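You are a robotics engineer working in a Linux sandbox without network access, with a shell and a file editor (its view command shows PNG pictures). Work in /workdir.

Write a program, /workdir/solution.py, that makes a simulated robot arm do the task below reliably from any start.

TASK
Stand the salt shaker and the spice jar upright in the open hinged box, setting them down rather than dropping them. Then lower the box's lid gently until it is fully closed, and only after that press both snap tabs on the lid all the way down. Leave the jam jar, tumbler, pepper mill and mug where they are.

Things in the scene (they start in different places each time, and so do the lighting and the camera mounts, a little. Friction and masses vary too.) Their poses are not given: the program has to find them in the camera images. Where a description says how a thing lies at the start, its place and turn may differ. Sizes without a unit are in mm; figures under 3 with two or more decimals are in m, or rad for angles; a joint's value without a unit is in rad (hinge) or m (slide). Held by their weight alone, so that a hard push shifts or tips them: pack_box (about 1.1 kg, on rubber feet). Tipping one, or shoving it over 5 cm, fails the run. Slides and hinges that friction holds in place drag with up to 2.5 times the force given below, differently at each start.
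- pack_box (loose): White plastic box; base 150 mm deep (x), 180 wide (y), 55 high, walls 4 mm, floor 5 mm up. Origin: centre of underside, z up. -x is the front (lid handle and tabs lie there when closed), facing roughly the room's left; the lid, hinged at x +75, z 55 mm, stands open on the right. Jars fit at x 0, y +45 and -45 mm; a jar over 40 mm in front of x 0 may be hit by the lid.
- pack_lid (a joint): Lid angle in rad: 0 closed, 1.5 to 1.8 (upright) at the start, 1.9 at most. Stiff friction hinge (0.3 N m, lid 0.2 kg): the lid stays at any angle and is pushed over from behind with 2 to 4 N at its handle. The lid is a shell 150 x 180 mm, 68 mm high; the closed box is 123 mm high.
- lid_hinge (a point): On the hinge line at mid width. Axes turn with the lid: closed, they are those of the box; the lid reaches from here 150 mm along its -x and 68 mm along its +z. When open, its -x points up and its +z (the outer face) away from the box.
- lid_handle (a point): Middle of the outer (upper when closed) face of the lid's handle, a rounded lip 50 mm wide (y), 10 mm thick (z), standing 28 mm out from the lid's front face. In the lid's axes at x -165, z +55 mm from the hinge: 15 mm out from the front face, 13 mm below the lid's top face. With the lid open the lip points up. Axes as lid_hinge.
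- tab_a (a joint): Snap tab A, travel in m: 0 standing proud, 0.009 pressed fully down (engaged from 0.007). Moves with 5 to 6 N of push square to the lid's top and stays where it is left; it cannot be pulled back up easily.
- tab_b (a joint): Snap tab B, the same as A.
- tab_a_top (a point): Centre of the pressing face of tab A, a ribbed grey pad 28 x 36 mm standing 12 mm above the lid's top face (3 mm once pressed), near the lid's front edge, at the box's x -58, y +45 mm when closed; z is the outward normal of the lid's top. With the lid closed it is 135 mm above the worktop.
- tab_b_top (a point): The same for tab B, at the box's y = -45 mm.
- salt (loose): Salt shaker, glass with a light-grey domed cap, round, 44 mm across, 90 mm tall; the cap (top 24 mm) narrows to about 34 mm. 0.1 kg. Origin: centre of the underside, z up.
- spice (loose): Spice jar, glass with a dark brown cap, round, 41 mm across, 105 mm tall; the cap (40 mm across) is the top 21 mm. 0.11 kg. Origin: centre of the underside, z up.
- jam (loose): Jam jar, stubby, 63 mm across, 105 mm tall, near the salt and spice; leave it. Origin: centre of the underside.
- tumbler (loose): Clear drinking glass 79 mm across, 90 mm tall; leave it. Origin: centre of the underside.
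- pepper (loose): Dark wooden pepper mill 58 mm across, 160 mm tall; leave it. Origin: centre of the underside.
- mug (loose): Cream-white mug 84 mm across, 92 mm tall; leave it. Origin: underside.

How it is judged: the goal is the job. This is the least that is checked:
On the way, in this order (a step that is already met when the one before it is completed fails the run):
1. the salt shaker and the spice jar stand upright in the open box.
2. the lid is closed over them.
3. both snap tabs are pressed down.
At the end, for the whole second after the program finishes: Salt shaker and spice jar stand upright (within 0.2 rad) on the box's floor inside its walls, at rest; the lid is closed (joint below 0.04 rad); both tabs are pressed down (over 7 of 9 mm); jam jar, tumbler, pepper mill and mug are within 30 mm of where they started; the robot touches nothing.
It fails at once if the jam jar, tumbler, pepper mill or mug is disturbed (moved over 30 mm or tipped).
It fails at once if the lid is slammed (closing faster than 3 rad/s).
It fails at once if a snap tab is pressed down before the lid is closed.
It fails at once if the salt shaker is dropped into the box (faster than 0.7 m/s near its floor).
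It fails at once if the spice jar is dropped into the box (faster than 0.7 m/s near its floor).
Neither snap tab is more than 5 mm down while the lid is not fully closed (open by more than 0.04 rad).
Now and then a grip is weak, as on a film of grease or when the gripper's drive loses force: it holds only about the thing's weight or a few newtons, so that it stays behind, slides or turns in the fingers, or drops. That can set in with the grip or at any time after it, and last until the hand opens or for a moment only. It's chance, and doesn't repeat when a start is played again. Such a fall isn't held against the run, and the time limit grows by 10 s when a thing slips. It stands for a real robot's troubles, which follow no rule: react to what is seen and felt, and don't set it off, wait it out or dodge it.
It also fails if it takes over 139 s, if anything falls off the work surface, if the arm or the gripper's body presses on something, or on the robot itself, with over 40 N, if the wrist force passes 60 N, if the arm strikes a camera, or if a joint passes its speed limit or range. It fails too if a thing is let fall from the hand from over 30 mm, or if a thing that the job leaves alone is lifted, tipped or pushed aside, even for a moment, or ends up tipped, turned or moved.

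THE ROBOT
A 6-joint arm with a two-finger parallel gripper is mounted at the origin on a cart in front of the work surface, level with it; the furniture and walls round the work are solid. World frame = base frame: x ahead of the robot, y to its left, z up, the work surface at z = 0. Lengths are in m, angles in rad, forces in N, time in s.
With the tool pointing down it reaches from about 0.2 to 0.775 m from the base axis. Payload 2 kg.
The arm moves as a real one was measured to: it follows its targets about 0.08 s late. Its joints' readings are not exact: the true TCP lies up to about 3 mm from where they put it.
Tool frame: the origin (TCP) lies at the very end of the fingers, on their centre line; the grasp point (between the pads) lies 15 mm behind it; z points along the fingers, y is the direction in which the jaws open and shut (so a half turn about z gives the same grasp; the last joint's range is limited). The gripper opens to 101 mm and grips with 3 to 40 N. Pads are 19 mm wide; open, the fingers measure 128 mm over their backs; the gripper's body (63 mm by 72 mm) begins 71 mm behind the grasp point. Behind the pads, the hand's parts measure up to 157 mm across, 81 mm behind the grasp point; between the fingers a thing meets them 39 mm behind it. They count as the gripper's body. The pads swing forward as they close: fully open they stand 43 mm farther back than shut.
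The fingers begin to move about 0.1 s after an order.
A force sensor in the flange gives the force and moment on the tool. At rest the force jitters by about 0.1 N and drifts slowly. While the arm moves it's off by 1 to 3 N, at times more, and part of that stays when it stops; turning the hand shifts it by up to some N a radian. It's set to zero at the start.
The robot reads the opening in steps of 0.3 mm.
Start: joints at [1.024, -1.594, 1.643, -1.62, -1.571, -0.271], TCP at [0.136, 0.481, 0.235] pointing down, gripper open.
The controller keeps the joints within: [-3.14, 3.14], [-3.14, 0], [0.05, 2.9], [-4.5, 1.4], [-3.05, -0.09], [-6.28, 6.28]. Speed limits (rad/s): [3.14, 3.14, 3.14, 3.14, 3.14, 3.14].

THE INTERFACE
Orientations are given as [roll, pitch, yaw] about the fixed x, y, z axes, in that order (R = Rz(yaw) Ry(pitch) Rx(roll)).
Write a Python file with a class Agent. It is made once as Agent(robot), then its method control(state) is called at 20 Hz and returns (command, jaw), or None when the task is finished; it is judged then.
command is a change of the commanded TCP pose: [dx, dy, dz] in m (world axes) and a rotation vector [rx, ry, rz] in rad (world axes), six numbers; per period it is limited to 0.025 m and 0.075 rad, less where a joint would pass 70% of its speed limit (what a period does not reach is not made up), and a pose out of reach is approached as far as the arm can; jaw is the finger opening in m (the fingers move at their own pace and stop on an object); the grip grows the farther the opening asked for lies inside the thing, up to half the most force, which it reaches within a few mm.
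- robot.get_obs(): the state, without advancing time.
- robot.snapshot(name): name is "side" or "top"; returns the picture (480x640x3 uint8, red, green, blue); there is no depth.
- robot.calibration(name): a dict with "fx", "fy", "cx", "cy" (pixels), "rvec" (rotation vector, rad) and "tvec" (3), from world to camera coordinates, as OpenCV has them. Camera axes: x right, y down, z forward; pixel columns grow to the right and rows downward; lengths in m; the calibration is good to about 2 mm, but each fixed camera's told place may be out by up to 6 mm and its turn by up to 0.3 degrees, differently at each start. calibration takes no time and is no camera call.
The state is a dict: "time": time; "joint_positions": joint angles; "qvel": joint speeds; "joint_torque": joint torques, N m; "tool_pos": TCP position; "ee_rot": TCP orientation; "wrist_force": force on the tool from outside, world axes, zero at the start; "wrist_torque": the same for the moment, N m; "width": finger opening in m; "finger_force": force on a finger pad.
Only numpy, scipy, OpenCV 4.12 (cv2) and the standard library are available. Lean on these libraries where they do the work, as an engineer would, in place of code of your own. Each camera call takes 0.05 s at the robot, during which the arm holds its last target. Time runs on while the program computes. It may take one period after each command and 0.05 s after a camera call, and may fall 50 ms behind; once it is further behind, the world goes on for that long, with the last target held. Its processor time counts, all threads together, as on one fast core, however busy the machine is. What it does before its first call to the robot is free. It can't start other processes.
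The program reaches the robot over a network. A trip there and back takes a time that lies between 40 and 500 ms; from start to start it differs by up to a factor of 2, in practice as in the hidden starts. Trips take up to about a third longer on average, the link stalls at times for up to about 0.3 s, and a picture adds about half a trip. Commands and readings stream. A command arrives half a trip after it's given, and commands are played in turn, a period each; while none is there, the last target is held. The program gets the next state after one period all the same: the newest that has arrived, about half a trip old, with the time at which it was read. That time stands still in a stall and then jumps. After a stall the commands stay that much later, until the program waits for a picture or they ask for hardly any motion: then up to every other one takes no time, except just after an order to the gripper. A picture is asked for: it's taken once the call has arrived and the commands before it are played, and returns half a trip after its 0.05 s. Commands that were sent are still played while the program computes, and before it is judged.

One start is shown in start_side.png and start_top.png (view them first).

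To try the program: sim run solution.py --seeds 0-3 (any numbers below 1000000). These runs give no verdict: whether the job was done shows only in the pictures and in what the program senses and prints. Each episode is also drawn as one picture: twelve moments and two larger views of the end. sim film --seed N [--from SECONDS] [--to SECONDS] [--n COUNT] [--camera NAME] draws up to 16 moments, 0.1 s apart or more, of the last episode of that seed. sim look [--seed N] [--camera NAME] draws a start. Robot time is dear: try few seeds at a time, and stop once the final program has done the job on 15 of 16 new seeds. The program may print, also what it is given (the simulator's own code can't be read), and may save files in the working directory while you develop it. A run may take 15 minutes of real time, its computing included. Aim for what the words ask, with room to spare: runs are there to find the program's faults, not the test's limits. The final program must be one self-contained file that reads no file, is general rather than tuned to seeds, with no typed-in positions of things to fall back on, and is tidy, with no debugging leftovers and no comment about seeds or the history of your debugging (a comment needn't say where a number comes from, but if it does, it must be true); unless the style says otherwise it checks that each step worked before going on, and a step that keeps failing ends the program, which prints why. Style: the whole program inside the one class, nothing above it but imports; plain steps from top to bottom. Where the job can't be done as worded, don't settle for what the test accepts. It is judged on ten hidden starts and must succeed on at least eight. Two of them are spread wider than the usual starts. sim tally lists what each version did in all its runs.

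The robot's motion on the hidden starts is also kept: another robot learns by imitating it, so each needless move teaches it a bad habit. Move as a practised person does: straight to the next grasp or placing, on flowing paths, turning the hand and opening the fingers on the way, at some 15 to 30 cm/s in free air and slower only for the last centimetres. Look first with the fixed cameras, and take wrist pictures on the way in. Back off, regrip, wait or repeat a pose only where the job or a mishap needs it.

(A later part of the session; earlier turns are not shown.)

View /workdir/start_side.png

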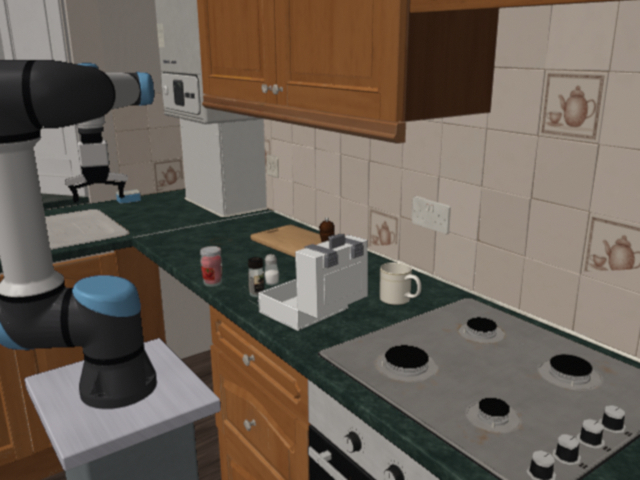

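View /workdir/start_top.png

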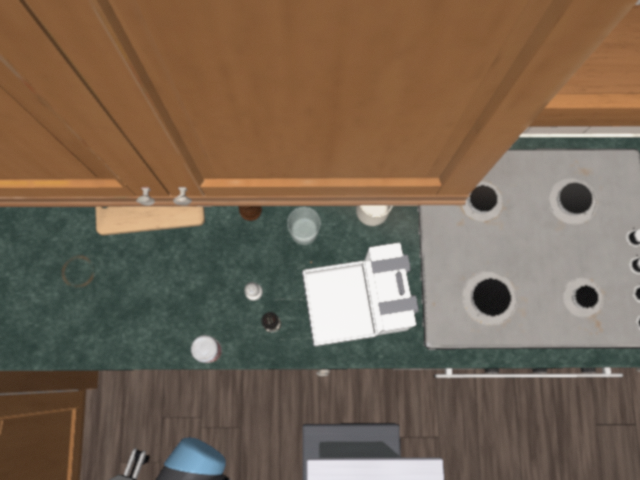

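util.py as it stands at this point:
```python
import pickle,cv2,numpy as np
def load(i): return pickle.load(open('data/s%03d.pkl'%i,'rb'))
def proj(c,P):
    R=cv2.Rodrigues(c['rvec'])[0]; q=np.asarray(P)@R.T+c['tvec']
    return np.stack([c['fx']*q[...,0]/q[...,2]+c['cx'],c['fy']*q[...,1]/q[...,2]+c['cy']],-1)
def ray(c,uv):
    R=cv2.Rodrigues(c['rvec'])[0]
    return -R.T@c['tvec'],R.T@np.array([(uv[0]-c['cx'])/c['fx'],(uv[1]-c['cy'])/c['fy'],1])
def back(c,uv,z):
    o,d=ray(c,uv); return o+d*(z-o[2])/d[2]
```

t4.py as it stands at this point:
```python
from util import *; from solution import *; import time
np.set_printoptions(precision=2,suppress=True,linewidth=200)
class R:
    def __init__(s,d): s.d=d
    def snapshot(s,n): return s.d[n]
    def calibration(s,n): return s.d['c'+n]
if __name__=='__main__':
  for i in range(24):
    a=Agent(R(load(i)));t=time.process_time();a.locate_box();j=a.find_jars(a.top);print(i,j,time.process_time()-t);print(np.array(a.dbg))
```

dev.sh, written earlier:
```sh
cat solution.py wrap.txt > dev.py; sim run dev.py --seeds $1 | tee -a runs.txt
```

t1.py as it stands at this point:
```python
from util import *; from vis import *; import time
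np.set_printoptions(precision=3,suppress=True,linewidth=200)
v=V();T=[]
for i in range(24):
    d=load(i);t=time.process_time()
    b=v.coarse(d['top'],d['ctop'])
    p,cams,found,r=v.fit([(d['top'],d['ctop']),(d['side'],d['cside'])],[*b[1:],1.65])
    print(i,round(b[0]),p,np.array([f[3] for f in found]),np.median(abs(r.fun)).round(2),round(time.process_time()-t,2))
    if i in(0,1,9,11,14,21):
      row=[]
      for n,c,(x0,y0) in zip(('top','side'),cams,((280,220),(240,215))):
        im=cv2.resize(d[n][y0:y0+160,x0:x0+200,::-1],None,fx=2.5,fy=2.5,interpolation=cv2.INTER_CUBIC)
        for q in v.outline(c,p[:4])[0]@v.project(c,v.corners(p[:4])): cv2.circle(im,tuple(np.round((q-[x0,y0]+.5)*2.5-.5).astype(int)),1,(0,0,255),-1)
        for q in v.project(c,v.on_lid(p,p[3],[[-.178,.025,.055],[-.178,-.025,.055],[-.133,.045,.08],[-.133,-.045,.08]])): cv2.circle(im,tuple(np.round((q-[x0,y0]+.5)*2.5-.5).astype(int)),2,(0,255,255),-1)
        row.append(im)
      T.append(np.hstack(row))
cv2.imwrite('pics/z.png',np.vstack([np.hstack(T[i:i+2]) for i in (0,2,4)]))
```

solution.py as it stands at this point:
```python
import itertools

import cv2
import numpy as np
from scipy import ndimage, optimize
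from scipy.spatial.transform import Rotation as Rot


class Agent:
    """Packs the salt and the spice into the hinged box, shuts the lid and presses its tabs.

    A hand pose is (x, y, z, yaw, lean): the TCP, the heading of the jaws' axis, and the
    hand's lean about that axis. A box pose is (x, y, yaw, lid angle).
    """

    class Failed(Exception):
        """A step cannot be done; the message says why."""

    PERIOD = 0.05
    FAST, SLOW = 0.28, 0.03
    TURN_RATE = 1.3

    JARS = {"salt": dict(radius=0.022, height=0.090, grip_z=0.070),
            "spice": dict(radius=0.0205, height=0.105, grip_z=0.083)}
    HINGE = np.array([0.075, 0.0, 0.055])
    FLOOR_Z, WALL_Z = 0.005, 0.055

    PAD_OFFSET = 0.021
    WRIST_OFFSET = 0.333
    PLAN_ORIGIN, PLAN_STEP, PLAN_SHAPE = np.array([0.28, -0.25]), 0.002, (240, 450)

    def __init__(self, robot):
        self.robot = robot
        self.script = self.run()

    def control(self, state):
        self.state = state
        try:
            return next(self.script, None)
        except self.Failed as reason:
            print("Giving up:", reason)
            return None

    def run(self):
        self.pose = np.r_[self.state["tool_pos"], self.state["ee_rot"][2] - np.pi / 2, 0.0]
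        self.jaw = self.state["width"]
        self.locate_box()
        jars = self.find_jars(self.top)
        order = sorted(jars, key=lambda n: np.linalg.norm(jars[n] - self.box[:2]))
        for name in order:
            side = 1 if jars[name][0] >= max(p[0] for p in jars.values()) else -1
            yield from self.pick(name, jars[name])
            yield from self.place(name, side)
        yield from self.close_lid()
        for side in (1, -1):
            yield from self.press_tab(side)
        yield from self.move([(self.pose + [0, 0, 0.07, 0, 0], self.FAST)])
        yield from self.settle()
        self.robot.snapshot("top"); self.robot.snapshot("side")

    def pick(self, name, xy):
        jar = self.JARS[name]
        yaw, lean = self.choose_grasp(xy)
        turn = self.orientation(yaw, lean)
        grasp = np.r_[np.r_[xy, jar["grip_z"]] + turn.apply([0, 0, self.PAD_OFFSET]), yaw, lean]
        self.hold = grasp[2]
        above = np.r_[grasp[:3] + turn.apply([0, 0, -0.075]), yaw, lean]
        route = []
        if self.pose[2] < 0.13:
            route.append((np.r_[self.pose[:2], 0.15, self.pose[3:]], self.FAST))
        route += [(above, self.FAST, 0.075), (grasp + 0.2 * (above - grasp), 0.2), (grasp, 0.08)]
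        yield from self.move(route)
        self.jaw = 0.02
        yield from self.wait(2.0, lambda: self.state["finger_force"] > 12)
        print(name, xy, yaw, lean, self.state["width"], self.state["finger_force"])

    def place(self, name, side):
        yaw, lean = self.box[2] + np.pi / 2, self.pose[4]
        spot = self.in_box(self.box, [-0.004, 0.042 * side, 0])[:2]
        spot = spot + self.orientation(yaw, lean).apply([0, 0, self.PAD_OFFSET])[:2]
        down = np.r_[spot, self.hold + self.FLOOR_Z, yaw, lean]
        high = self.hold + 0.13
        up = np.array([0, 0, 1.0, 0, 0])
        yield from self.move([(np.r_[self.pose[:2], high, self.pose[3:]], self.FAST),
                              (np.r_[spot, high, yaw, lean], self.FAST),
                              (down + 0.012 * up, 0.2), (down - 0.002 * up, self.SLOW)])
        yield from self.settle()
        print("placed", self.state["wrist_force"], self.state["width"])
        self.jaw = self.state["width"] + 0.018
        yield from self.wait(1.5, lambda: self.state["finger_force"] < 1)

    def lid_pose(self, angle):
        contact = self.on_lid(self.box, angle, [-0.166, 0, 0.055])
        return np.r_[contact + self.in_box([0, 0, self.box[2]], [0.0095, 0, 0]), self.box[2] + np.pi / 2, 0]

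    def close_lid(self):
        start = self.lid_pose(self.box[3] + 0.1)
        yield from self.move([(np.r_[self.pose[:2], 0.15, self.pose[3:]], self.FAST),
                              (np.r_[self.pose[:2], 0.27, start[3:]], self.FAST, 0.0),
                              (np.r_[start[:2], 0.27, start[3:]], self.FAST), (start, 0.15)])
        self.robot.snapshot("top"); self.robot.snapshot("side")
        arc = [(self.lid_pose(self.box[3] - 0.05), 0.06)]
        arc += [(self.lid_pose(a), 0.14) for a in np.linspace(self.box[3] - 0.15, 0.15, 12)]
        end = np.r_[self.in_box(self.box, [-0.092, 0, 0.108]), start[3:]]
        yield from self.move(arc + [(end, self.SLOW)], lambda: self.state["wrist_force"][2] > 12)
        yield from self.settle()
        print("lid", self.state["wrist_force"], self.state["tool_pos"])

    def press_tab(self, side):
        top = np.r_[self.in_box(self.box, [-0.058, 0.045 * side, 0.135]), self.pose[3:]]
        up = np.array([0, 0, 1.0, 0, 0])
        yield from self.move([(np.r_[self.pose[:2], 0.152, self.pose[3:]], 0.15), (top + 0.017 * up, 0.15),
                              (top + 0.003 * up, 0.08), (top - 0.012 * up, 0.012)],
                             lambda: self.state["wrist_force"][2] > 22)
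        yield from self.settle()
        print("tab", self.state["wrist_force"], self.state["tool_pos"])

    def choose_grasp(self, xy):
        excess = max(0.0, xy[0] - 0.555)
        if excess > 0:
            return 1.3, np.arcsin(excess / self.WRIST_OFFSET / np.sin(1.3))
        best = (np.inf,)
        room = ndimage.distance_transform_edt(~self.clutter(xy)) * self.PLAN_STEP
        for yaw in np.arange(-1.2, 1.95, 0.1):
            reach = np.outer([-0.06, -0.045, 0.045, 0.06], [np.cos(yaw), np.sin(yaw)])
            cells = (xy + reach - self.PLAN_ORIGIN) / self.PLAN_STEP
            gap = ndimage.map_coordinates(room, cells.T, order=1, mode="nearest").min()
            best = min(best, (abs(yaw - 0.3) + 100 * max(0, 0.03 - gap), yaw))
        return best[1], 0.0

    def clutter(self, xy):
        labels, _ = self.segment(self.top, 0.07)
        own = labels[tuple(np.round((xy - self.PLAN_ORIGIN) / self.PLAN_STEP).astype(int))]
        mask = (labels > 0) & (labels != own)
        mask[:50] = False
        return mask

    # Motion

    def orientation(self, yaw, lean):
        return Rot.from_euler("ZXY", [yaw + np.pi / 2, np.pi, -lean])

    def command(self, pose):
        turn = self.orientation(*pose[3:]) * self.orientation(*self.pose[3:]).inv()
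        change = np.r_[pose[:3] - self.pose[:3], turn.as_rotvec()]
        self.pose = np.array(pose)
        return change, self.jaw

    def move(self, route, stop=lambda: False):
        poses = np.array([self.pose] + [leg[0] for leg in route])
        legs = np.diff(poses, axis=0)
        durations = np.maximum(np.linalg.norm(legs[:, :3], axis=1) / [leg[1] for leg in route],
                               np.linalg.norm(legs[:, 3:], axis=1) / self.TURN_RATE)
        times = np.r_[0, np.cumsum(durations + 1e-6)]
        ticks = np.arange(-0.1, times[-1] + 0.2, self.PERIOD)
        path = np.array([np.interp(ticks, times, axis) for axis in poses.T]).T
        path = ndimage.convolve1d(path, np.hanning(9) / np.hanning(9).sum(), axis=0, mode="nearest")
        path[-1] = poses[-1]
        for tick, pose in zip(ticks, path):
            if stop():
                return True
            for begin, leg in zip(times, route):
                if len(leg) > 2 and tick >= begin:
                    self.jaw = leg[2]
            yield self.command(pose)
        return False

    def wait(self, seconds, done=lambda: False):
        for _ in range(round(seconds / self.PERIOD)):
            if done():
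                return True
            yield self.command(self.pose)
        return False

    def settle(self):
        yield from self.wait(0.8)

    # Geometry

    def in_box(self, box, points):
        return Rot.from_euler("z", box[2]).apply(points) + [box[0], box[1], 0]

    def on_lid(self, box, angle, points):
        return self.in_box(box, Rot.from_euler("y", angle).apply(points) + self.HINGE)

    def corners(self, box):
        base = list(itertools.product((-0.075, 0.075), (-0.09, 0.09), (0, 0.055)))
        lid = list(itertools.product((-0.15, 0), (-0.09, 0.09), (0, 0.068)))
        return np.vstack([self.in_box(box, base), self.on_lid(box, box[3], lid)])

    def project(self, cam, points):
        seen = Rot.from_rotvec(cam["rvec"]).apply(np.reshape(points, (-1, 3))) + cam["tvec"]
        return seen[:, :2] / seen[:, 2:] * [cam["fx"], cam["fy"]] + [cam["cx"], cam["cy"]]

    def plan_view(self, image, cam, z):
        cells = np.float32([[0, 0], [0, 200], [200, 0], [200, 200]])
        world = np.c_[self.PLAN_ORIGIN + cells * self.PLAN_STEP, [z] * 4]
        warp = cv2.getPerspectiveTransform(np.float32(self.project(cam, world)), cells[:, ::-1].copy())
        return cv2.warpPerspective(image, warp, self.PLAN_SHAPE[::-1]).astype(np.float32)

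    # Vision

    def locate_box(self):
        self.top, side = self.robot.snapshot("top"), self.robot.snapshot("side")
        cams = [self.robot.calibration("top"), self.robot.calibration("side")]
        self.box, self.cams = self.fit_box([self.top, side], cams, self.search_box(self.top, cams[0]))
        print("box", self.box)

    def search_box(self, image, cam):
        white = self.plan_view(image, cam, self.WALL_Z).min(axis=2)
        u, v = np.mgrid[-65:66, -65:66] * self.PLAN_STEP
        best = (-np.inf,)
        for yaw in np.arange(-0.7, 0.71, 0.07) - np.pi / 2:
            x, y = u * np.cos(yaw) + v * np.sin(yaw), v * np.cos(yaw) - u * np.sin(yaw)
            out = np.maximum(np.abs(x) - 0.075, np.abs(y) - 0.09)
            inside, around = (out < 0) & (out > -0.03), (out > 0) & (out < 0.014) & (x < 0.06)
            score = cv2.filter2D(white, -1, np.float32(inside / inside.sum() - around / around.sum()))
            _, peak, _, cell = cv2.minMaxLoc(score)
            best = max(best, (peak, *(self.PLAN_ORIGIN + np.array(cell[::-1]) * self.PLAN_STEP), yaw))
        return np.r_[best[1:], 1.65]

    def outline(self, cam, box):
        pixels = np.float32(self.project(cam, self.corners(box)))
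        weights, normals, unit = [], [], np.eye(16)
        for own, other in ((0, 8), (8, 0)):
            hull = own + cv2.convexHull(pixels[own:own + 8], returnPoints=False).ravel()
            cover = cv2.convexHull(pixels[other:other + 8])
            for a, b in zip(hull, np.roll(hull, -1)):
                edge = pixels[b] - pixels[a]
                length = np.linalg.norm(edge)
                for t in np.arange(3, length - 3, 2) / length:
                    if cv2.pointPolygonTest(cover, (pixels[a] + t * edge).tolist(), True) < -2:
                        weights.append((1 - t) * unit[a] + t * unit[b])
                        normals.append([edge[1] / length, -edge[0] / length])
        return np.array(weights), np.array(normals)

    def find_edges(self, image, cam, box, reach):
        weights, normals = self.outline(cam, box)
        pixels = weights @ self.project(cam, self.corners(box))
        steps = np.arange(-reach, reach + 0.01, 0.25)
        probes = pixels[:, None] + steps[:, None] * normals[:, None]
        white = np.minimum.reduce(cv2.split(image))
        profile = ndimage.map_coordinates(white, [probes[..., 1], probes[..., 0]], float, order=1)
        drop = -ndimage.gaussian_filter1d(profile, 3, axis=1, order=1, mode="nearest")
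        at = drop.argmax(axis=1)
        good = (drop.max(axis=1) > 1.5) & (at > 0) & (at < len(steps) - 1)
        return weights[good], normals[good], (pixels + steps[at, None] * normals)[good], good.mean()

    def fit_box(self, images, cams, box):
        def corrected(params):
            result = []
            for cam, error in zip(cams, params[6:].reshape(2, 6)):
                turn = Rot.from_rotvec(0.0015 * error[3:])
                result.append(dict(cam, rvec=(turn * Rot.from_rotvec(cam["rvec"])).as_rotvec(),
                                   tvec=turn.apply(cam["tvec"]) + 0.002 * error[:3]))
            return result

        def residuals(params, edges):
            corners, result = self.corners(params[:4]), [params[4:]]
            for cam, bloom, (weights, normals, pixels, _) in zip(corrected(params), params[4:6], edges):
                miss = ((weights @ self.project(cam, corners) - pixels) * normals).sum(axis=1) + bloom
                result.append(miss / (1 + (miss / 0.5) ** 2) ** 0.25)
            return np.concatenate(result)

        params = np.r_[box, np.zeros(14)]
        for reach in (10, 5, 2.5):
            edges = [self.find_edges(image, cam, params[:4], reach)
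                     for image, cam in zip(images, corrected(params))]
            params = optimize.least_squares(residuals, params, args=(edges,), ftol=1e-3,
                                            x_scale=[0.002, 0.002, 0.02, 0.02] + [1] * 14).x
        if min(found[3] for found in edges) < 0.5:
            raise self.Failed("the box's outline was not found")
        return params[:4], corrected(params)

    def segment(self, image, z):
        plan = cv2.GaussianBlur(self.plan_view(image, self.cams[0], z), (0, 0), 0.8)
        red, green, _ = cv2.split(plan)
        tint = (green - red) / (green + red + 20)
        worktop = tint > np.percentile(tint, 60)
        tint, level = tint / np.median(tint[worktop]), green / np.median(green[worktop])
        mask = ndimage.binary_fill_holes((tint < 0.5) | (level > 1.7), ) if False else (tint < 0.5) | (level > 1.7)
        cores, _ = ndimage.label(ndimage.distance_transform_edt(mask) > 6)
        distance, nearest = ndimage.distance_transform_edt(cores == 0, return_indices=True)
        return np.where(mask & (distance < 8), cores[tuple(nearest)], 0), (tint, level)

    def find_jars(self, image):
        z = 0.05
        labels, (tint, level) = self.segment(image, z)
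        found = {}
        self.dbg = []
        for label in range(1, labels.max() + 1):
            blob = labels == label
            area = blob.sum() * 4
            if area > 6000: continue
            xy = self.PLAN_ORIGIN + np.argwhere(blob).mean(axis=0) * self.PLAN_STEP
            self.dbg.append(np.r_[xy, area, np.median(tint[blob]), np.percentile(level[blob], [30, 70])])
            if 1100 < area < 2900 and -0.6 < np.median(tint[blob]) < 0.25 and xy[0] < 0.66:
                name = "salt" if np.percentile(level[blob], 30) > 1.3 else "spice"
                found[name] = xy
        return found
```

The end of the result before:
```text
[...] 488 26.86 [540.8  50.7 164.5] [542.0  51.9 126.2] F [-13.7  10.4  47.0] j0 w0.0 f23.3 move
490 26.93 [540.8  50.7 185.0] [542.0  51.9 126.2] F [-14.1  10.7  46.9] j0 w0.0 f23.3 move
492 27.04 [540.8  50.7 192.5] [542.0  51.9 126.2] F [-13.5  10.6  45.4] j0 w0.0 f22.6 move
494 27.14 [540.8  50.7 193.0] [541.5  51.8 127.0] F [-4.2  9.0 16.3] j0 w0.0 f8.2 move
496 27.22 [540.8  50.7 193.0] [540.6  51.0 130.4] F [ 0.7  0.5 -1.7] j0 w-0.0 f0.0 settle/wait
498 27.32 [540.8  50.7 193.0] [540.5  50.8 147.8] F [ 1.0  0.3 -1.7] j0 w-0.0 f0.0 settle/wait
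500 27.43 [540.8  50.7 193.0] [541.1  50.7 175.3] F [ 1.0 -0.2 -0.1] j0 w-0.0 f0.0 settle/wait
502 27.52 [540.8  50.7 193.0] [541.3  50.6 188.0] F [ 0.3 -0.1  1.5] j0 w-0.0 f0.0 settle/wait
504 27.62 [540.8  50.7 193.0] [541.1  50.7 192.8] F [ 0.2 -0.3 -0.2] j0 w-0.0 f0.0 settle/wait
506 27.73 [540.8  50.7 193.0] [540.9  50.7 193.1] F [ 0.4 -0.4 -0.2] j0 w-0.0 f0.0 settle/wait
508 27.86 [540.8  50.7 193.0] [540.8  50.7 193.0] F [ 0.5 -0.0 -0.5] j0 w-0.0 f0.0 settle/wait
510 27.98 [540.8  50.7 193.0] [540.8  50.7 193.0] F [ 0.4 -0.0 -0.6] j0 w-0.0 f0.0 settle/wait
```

```bash
cd /workdir; cat > pics.py <<'E'
import pickle,sys,glob,numpy as np,cv2
rows=[]
for k in sys.argv[1:]:
    P=pickle.load(open(sorted(glob.glob('logs/r_*'))[int(k)],'rb'))['pics'][2:]
    T=[]
    for t,n,im,c in P[-6:]:
        x=(180,190) if n=='top' else (190,170)
        im=cv2.resize(im[x[1]:x[1]+190,x[0]:x[0]+270,::-1],None,fx=1.8,fy=1.8,interpolation=cv2.INTER_CUBIC); cv2.putText(im,'%s %.1f'%(k,t),(5,20),0,.6,(0,255,255),2); T.append(im)
    rows+=T
while len(rows)%4: rows.append(rows[0]*0)
cv2.imwrite('pics/z.png',np.vstack([np.hstack(rows[i:i+4]) for i in range(0,len(rows),4)]))
E
python3 pics.py -1
```

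View /workdir/pics/z.png

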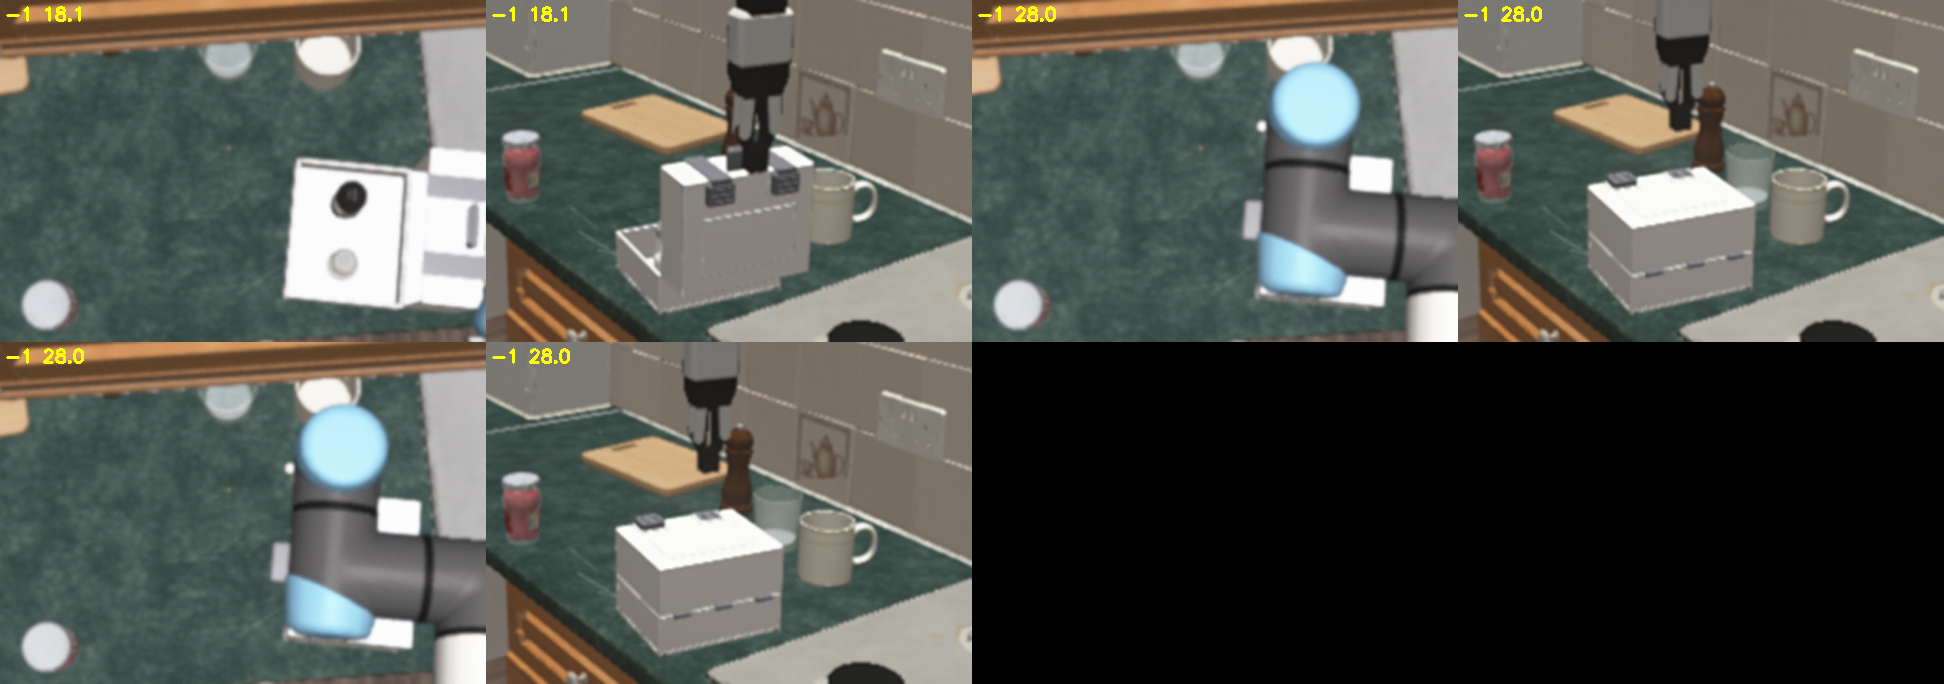

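```bash
cd /workdir; python3 - <<'E'
s=open('solution.py').read()
geo=s[s.index('    # Geometry'):s.index('    def segment(')]
head='''import itertools

import cv2
import numpy as np
from scipy import ndimage, optimize
from scipy.spatial.transform import Rotation as Rot


class Agent:
    """Packs the salt and the spice into the hinged box, shuts the lid and presses its tabs.

    A hand pose is (x, y, z, yaw, lean): the TCP, the heading of the jaws' axis, and the
    hand's lean about that axis. A box pose is (x, y, yaw, lid angle).
    """

    class Failed(Exception):
        """A step cannot be done; the message says why."""

    PERIOD = 0.05
    FAST, SLOW = 0.28, 0.04
    TURN_RATE = 1.3
    UP = np.array([0, 0, 1.0, 0, 0])

    JARS = {"salt": dict(height=0.090, grip_z=0.070, grip_width=0.034),
            "spice": dict(height=0.105, grip_z=0.078, grip_width=0.041)}
    HINGE = np.array([0.075, 0.0, 0.055])
    FLOOR_Z, WALL_Z, LID_Z = 0.005, 0.055, 0.123

    PAD_OFFSET = 0.021
    WRIST_OFFSET = 0.333
    PLAN_ORIGIN, PLAN_STEP, PLAN_SHAPE = np.array([0.28, -0.25]), 0.002, (260, 480)

    def __init__(self, robot):
        self.robot = robot
        self.script = self.run()

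    def control(self, state):
        self.state = state
        try:
            return next(self.script, None)
        except self.Failed as reason:
            print("Giving up:", reason)
            return None

    # The job

    def run(self):
        self.pose = np.r_[self.state["tool_pos"], self.state["ee_rot"][2] - np.pi / 2, 0.0]
        self.jaw = self.state["width"]
        top, side = self.robot.snapshot("top"), self.robot.snapshot("side")
        self.locate_box(top, side)
        yield from self.pack_jars(top)
        lid_z = yield from self.close_lid()
        for side in (1, -1):
            yield from self.press_tab(side, lid_z)
        yield from self.move([(self.pose + 0.06 * self.UP, 0.2)])
        yield from self.wait(1.5, self.arrived)

    def pack_jars(self, top):
        for _ in range(6):
            self.find_jars(top)
            print(self.jars)
            todo = [name for name in self.JARS if not self.is_packed(name)]
            if not todo:
                return
            for name in sorted(todo, key=lambda n: np.linalg.norm(self.jars[n]["xy"] - self.box[:2])):
                if not ((yield from self.pick(name)) and (yield from self.place(name))):
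                    print("Lost hold of the", name, self.state["time"])
                    yield from self.stand_back()
                    break
            else:
                yield from self.go_behind_lid()
            top = self.robot.snapshot("top")
        raise self.Failed("the jars still do not stand in the box")

    def is_packed(self, name):
        jar = self.jars[name]
        x, y = self.to_box(jar["xy"])
        return jar["cap_way"] is None and -0.03 < x < 0.055 and abs(y) < 0.07

    def pick(self, name):
        jar, xy = self.JARS[name], self.jars[name]["xy"]
        if self.jars[name]["cap_way"] is not None:
            raise self.Failed("lying")
        yaw, lean = self.choose_grasp(name)
        floor = self.FLOOR_Z if self.is_inside(xy) else 0.0
        grasp = self.grip_pose(np.r_[xy, floor + jar["grip_z"]], yaw, lean)
        yield from self.move(self.way_out() + [(self.backed(grasp, 0.08), self.FAST, 0.072),
                                               (self.backed(grasp, 0.01), 0.2), (grasp, 0.08)])
        self.jaw = 0.025
        yield from self.wait(2.0, lambda: self.state["finger_force"] > 12)
        print(name, xy, yaw, lean, self.state["width"], self.state["finger_force"])
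        return self.holding() and self.state["finger_force"] > 12

    def place(self, name):
        other = self.jars["salt" if name == "spice" else "spice"]["xy"]
        mine = self.jars[name]["xy"]
        side = -np.sign(self.to_box(other)[1]) if self.is_inside(other) else np.sign(mine[0] - other[0])
        spot = self.in_box(self.box, [-0.004, np.copysign(0.042, side), self.FLOOR_Z + self.JARS[name]["grip_z"]])
        down = self.grip_pose(spot, self.box[2] + np.pi / 2, self.pose[4])
        high = down + (self.carry_height(name, spot[:2]) - self.FLOOR_Z) * self.UP
        route = [(np.r_[self.pose[:2], high[2], self.pose[3:]], self.FAST), (high, self.FAST),
                 (down + 0.008 * self.UP, 0.16), (down - 0.0012 * self.UP, self.SLOW)]
        yield from self.move(route, lambda: not self.holding())
        touched = self.holding() and (yield from self.feel_down(2.5, 0.0008, down[2] - 0.006))
        print("placed", touched, self.state["wrist_force"], self.state["width"], self.state["tool_pos"][2] - down[2])
        if not (touched and self.holding()):
            return False
        self.jaw = self.state["width"] + 0.016
        yield from self.wait(0.2)
        self.jars[name] = dict(xy=spot[:2], cap_way=None)
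        return True

    def stand_back(self):
        self.jaw = 0.06
        yield from self.wait(0.2)
        route = self.way_out() + [(np.r_[0.26, max(self.pose[1], 0.25), 0.22, self.pose[3], 0], self.FAST)]
        yield from self.move(route)

    def lid_pose(self, angle):
        along = np.interp(angle, [0, 1.1, 1.6], [-0.142, -0.138, -0.140])
        return np.r_[self.on_lid(self.box, angle, [along, 0, 0.068]) + self.box_way(0.0095), self.box[2] + np.pi / 2, 0]

    def go_behind_lid(self):
        start = self.lid_pose(self.box[3])
        start[:3] += self.box_way(0.02)
        over = np.r_[self.in_box(self.box, [0.035, 0.5 * self.to_box(self.pose[:2])[1], 0.265]), start[3:]]
        yield from self.move(self.way_out() + [(over, self.FAST, 0.0), (np.r_[start[:2], over[2:]], self.FAST),
                                               (start, 0.2)])

    def close_lid(self):
        route = [(self.lid_pose(self.box[3] - 0.06), 0.07)]
        route += [(self.lid_pose(angle), 0.15) for angle in np.linspace(self.box[3] - 0.15, 0.13, 14)]
        route += [(self.lid_pose(0.011), self.SLOW)]
        if (yield from self.move(route, lambda: np.linalg.norm(self.state["wrist_force"]) > 30)):
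            raise self.Failed("the lid is blocked")
        if not (yield from self.feel_down(14, 0.0013, self.LID_Z - 0.006)):
            raise self.Failed("the lid was not felt to come to rest on the box")
        print("lid", self.state["wrist_force"], self.state["tool_pos"])
        if self.state["tool_pos"][2] > self.LID_Z + 0.004:
            raise self.Failed("the lid stops short of closed")
        return self.state["tool_pos"][2]

    def press_tab(self, side, lid_z):
        down = np.r_[self.in_box(self.box, [-0.058, 0.045 * side, lid_z + 0.003]), self.pose[3], 0]
        clear = down + 0.024 * self.UP
        yield from self.move([(np.r_[self.pose[:2], clear[2:]], 0.12), (clear, 0.18),
                              (down + 0.011 * self.UP, 0.1), (down - 0.001 * self.UP, 0.025)])
        felt = yield from self.feel_down(28, 0.002, down[2] - 0.003, enough=down[2] + 0.0005)
        print("tab", felt, self.state["wrist_force"], self.state["tool_pos"][2] - down[2])
        if not felt or self.state["tool_pos"][2] > down[2] + 0.0012:
            raise self.Failed("a snap tab did not go down")

    # Planning

    def choose_grasp(self, name):
        xy = self.jars[name]["xy"]
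        if self.is_inside(xy):
            return self.box[2] + np.pi / 2, 0.0
        room = self.room_round(name)
        excess = max(0.0, xy[0] - 0.56) / self.WRIST_OFFSET
        options = []
        for yaw in np.arange(0.6, 2.5, 0.1) if excess else np.arange(-1.2, 1.95, 0.1):
            lean = np.arcsin(excess / np.sin(yaw)) if excess else 0.0
            fingers = xy + np.outer([-0.06, -0.045, 0.045, 0.06], [np.cos(yaw), np.sin(yaw)])
            cost = abs(yaw - 0.3) + 5 * lean + 100 * max(0, 0.03 - room(fingers).min())
            options.append((cost, yaw, lean))
        return min(options)[1:]

    def room_round(self, name):
        clutter = (self.things > 0) & (self.things != self.jars[name]["label"])
        room = ndimage.distance_transform_edt(~clutter) * self.PLAN_STEP
        return lambda points: ndimage.map_coordinates(
            room, ((points - self.PLAN_ORIGIN) / self.PLAN_STEP).T, order=1, mode="nearest")

    def carry_height(self, name, goal):
        way = np.linspace(self.jars[name]["xy"], goal, 40)
        others = self.bystanders + [jar["xy"] for key, jar in self.jars.items() if key != name]
        near = any(np.linalg.norm(way - xy, axis=1).min() < 0.073 for xy in others)
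        return 0.13 if near else self.WALL_Z + 0.025

    def grip_pose(self, point, yaw, lean):
        return self.backed(np.r_[point, yaw, lean], -self.PAD_OFFSET)

    def backed(self, pose, distance):
        return np.r_[pose[:3] - self.orientation(*pose[3:]).apply([0, 0, distance]), pose[3:]]

    def way_out(self):
        return [(self.backed(self.pose, 0.145 - self.pose[2]), self.FAST)] if self.pose[2] < 0.14 else []

    # Motion

    def orientation(self, yaw, lean):
        return Rot.from_euler("ZXY", [yaw + np.pi / 2, np.pi, -lean])

    def command(self, pose):
        turn = self.orientation(*pose[3:]) * self.orientation(*self.pose[3:]).inv()
        change = np.r_[pose[:3] - self.pose[:3], turn.as_rotvec()]
        self.pose = np.array(pose)
        return change, self.jaw

    def move(self, route, stop=lambda: False):
        poses = np.array([self.pose] + [leg[0] for leg in route])
        legs = np.diff(poses, axis=0)
        durations = np.maximum(np.linalg.norm(legs[:, :3], axis=1) / [leg[1] for leg in route],
                               np.linalg.norm(legs[:, 3:], axis=1) / self.TURN_RATE)
        times = np.r_[0, np.cumsum(durations + 1e-6)]
        ticks = np.arange(-0.2, times[-1] + 0.25, self.PERIOD)
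        path = np.array([np.interp(ticks, times, axis) for axis in poses.T]).T
        path = ndimage.convolve1d(path, np.hanning(11) / np.hanning(11).sum(), axis=0, mode="nearest")
        for tick, pose in zip(ticks[1:], path[1:]):
            if stop():
                return True
            for begin, leg in zip(times, route):
                if len(leg) > 2 and tick >= begin + 0.1:
                    self.jaw = leg[2]
            yield self.command(pose)
        return False

    def feel_down(self, force, lead, lowest, enough=-np.inf):
        for _ in range(round(10 / self.PERIOD)):
            z, push = self.state["tool_pos"][2], self.state["wrist_force"][2]
            goal = self.pose.copy()
            if self.arrived(0.004):
                if push > force or (z < enough and push > 3):
                    return True
                if z < lowest:
                    return False
                goal[2] = min(goal[2], z - lead)
            yield self.command(goal)
        return False

    def wait(self, seconds, done=lambda: False):
        for _ in range(round(seconds / self.PERIOD)):
            if done():
                return
            yield self.command(self.pose)

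    def arrived(self, within=0.02):
        return np.linalg.norm(self.state["tool_pos"] - self.pose[:3]) < within

    def holding(self):
        return self.state["width"] > 0.027

'''
geo=geo.replace('''    def on_lid(''','''    def to_box(self, xy):
        return Rot.from_euler("z", -self.box[2]).apply(np.r_[xy - self.box[:2], 0])[:2]

    def box_way(self, distance):
        return distance * np.array([np.cos(self.box[2]), np.sin(self.box[2]), 0])

    def is_inside(self, xy):
        return np.all(np.abs(self.to_box(xy)) < (0.075, 0.09))

    def on_lid(''')
geo=geo.replace('''    def locate_box(self):
        self.top, side = self.robot.snapshot("top"), self.robot.snapshot("side")
''','''    def locate_box(self, top, side):
''').replace('self.top','top')
tail='''    def segment(self, image):
        cam = self.cams[0]
        red, green, _ = cv2.split(cv2.GaussianBlur(self.plan_view(image, cam, 0.047), (0, 0), 0.8))
        tint = (green - red) / (green + red + 20)
        worktop = tint > np.percentile(tint, 70)
        tint, level = tint / np.median(tint[worktop]), green / np.median(green[worktop])
        mask = (tint < 0.5) | (level > 1.7)

        def region(points):
            drawn = np.zeros(image.shape[:2], np.uint8)
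            cv2.fillConvexPoly(drawn, cv2.convexHull(np.int32(self.project(cam, points).round())), 255)
            return self.plan_view(drawn, cam, 0.047) > 127

        corners = self.corners(self.box)
        box = ndimage.binary_dilation(region(corners[:8]) | region(corners[8:]), iterations=2)
        floor = region(self.in_box(self.box, list(itertools.product((-0.071, 0.071), (-0.086, 0.086), [self.WALL_Z]))))
        mask = np.where(box, floor & (level < 0.93 * np.percentile(level[floor], 70)), mask)
        cores, count = ndimage.label(ndimage.distance_transform_edt(mask) > 6)
        distance, nearest = ndimage.distance_transform_edt(cores == 0, return_indices=True)
        things = np.where(mask & (distance < 8), cores[tuple(nearest)], 0)
        things[box & ~floor & (things == 0)] = count + 1
        return things, tint, level

    def find_jars(self, image):
        self.things, tint, level = self.segment(image)
        self.jars, self.bystanders, self.dbg = {}, [], []
        for label in range(1, self.things.max()):
            blob = self.things == label
            points = self.PLAN_ORIGIN + np.argwhere(blob) * self.PLAN_STEP
            xy, area = points.mean(axis=0), len(points) * self.PLAN_STEP ** 2
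            if not (0.35 < xy[0] < 0.66 and 0.0007 < area < 0.007):
                continue
            self.dbg.append(np.r_[xy, area*1e6, np.median(tint[blob]), np.percentile(level[blob], [30, 70])])
            if area < 0.0029 and np.median(tint[blob]) > -0.8:
                name = "salt" if np.percentile(level[blob], 30) > 1.3 else "spice"
                self.jars[name] = dict(xy=xy, cap_way=None, label=label)
            else:
                self.bystanders.append(xy)
        for name in self.JARS:
            if name not in self.jars:
                raise self.Failed(f"the {name} is not to be seen")
'''
open('solution.py','w').write(head+geo+tail)
E
cat > t4.py <<'E'
from util import *; from solution import *; import time,glob
np.set_printoptions(precision=2,suppress=True,linewidth=200)
class R:
    def __init__(s,d): s.d=d
    def calibration(s,n): return s.d['c'+n]
if __name__=='__main__':
  for f in sorted(glob.glob('data/s*')):
    d=pickle.load(open(f,'rb'));a=Agent(R(d));a.locate_box(d['top'],d['side']);t=time.process_time();a.find_jars(d['top']);print(f,len(a.dbg),[(n,j['xy'],np.array(a.choose_grasp(n))) for n,j in a.jars.items()],round(time.process_time()-t,2))
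E
python3 t4.py | grep -v ^box; sh dev.sh 5-7
```

```text
data/s000.pkl 3 [('salt', array([0.42, 0.2 ]), array([0.9, 0. ])), ('spice', array([0.58, 0.3 ]), array([0.6, 0.1]))] 0.03
data/s001.pkl 3 [('spice', array([0.42, 0.27]), array([1.1, 0. ])), ('salt', array([0.43, 0.45]), array([0.9, 0. ]))] 0.03
data/s002.pkl 3 [('salt', array([0.44, 0.45]), array([0.7, 0. ])), ('spice', array([0.6 , 0.35]), array([0.7 , 0.17]))] 0.03
data/s003.pkl 3 [('spice', array([0.47, 0.4 ]), array([0.3, 0. ])), ('salt', array([0.57, 0.35]), array([0.6 , 0.05]))] 0.03
data/s004.pkl 3 [('salt', array([0.45, 0.25]), array([0.3, 0. ])), ('spice', array([0.57, 0.37]), array([0.6 , 0.03]))] 0.03
data/s005.pkl 3 [('salt', array([0.42, 0.44]), array([1.1, 0. ])), ('spice', array([0.42, 0.22]), array([1.1, 0. ]))] 0.03
data/s006.pkl 3 [('spice', array([0.43, 0.44]), array([0.7, 0. ])), ('salt', array([0.5, 0.3]), array([-0.1,  0. ]))] 0.03
data/s007.pkl 3 [('salt', array([0.48, 0.37]), array([0.3, 0. ])), ('spice', array([0.58, 0.28]), array([1.  , 0.08]))] 0.03
data/s008.pkl 3 [('salt', array([0.4 , 0.25]), array([1.4, 0. ])), ('spice', array([0.46, 0.37]), array([0.6, 0. ]))] 0.03
data/s009.pkl 3 [('salt', array([0.45, 0.43]), array([0.3, 0. ])), ('spice', array([0.56, 0.27]), array([0.6, 0. ]))] 0.03
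data/s010.pkl 3 [('salt', array([0.45, 0.45]), array([0.3, 0. ])), ('spice', array([0.53, 0.29]), array([0.2, 0. ]))] 0.03
data/s011.pkl 3 [('spice', array([0.41, 0.31]), array([1.1, 0. ])), ('salt', array([0.51, 0.37]), array([0.2, 0. ]))] 0.03
data/s012.pkl 3 [('salt', array([0.4 , 0.21]), array([1.3, 0. ])), ('spice', array([0.56, 0.33]), array([0.6 , 0.01]))] 0.03
data/s013.pkl 3 [('salt', array([0.42, 0.3 ]), array([1.1, 0. ])), ('spice', array([0.47, 0.42]), array([0.3, 0. ]))] 0.03
data/s014.pkl 3 [('salt', array([0.46, 0.42]), array([0.3, 0. ])), ('spice', array([0.49, 0.3 ]), array([0.9, 0. ]))] 0.03
data/s015.pkl 3 [('salt', array([0.41, 0.4 ]), array([1.3, 0. ])), ('spice', array([0.48, 0.2 ]), array([0.3, 0. ]))] 0.03
data/s016.pkl 3 [('salt', array([0.47, 0.28]), array([0.1, 0. ])), ('spice', array([0.56, 0.34]), array([1., 0.]))] 0.03
data/s017.pkl 3 [('spice', array([0.46, 0.23]), array([0.3, 0. ])), ('salt', array([0.5 , 0.35]), array([0.3, 0. ]))] 0.03
data/s018.pkl 3 [('spice', array([0.47, 0.29]), array([0.3, 0. ])), ('salt', array([0.51, 0.36]), array([0.3, 0. ]))] 0.03
data/s019.pkl 3 [('salt', array([0.42, 0.3 ]), array([1.1, 0. ])), ('spice', array([0.54, 0.29]), array([0.3, 0. ]))] 0.03
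data/s020.pkl 3 [('spice', array([0.41, 0.35]), array([1.2, 0. ])), ('salt', array([0.52, 0.29]), array([-0.3,  0. ]))] 0.03
data/s021.pkl 3 [('salt', array([0.46, 0.35]), array([0.3, 0. ])), ('spice', array([0.6 , 0.29]), array([0.7 , 0.17]))] 0.03
data/s022.pkl 3 [('spice', array([0.46, 0.25]), array([0.3, 0. ])), ('salt', array([0.53, 0.35]), array([0.3, 0. ]))] 0.03
data/s023.pkl 3 [('salt', array([0.43, 0.41]), array([0.9, 0. ])), ('spice', array([0.44, 0.27]), array([0.5, 0. ]))] 0.03
seed 5: ran (28.39 s, 0.19 s of it while the program computed)
  peaks (forces smoothed over 0.04 s; joint_speed as a share of its limit): {'wrist_N': 19.28, 'joint_speed': 0.5}
  printed:
    box [ 0.51965663  0.06105404 -1.66330842  1.53072435]
    {'salt': {'xy': array([0.415409  , 0.44206262]), 'cap_way': None, 'label': 2}, 'spice': {'xy': array([0.41625128, 0.21747179]), 'cap_way': None, 'label': 3}}
    spice [0.41625128 0.21747179] 1.100000000000002 0.0 0.040044 19.147595465183258
    placed True [-3.81764343  0.02214269 12.49141985] 0.040044 -0.00013401782264767237
    salt [0.415409   0.44206262] 1.100000000000002 0.0 0.034364000000000006 17.730824015743565
    placed True [-1.14228702  0.02768985  6.08491543] 0.034364000000000006 -0.0009434785187492911
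    {'salt': {'xy': array([0.47682979, 0.07112234]), 'cap_way': None, 'label': 3}, 'spice': {'xy': array([0.57068539, 0.05977528]), 'cap_way': None, 'label': 5}}
    lid [-5.67172017 -1.99668768 15.76649584] [0.52518419 0.11738162 0.12413364]
    tab True [-3.20043309 -0.119308    8.16238018] 0.0004635069443127138
    tab True [-3.35027203 -0.28589445 10.71534038] 0.0003777341001635903
    LOG logs/r_1799228088706908497.pkl
seed 6: ran (21.12 s, 0.2 s of it while the program computed)
  peaks (forces smoothed over 0.04 s; joint_speed as a share of its limit): {'wrist_N': 8.31, 'joint_speed': 0.39}
  printed:
    box [ 0.52638953  0.05393553 -1.62372706  1.65069323]
    {'salt': {'xy': array([0.47912931, 0.37113362]), 'cap_way': None, 'label': 4}, 'spice': {'xy': array([0.58303448, 0.28416858]), 'cap_way': None, 'label': 5}}
    spice [0.58303448 0.28416858] 0.9999999999999999 0.08229727039081021 0.040044 19.5549738407135
    placed True [-2.87652127  0.64255186  5.5815063 ] 0.040044 -0.0008741304899678101
    salt [0.47912931 0.37113362] 0.3000000000000014 0.0 0.033796 17.333421162629747
    placed True [-3.28882888  0.5434034   6.49717379] 0.033796 -0.0008690453336065926
    Giving up: the spice is not to be seen
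    LOG logs/r_1799228088692137086.pkl
seed 7: ran (28.57 s, 0.19 s of it while the program computed)
  peaks (forces smoothed over 0.04 s; joint_speed as a share of its limit): {'wrist_N': 20.8, 'joint_speed': 0.24}
  printed:
    box [ 0.485004    0.08727181 -1.67842797  1.66774566]
    {'spice': {'xy': array([0.43321606, 0.44111281]), 'cap_way': None, 'label': 4}, 'salt': {'xy': array([0.49566885, 0.29594336]), 'cap_way': None, 'label': 5}}
    salt [0.49566885 0.29594336] -0.09999999999999898 0.0 0.03408 17.702723760339723
    placed True [-3.27849987  0.64845591  9.94064564] 0.033796 -0.000603804767260796
    spice [0.43321606 0.44111281] 0.7000000000000017 0.0 0.040328 17.341462075710297
    placed True [-1.35241446 -0.39443012  2.87774739] 0.040044 -0.0013325266428895408
    {'spice': {'xy': array([0.44314113, 0.09122581]), 'cap_way': None, 'label': 3}, 'salt': {'xy': array([0.5241407 , 0.08836181]), 'cap_way': None, 'label': 4}}
    lid [-6.15300369 -0.74088347 16.01364801] [0.49135987 0.14366599 0.12400405]
    tab True [-5.28688154 -0.06482942 13.95222309] 0.00018372870717925371
    tab True [-4.19695841  0.07672406 12.13543877] 0.0002577536721855844
    LOG logs/r_1799228088695028438.pkl
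seed 5 drawn, picture: /workdir/pics/film_28_5.png
seed 6 drawn, picture: /workdir/pics/film_28_6.png
seed 7 drawn, picture: /workdir/pics/film_28_7.png
3 run
```

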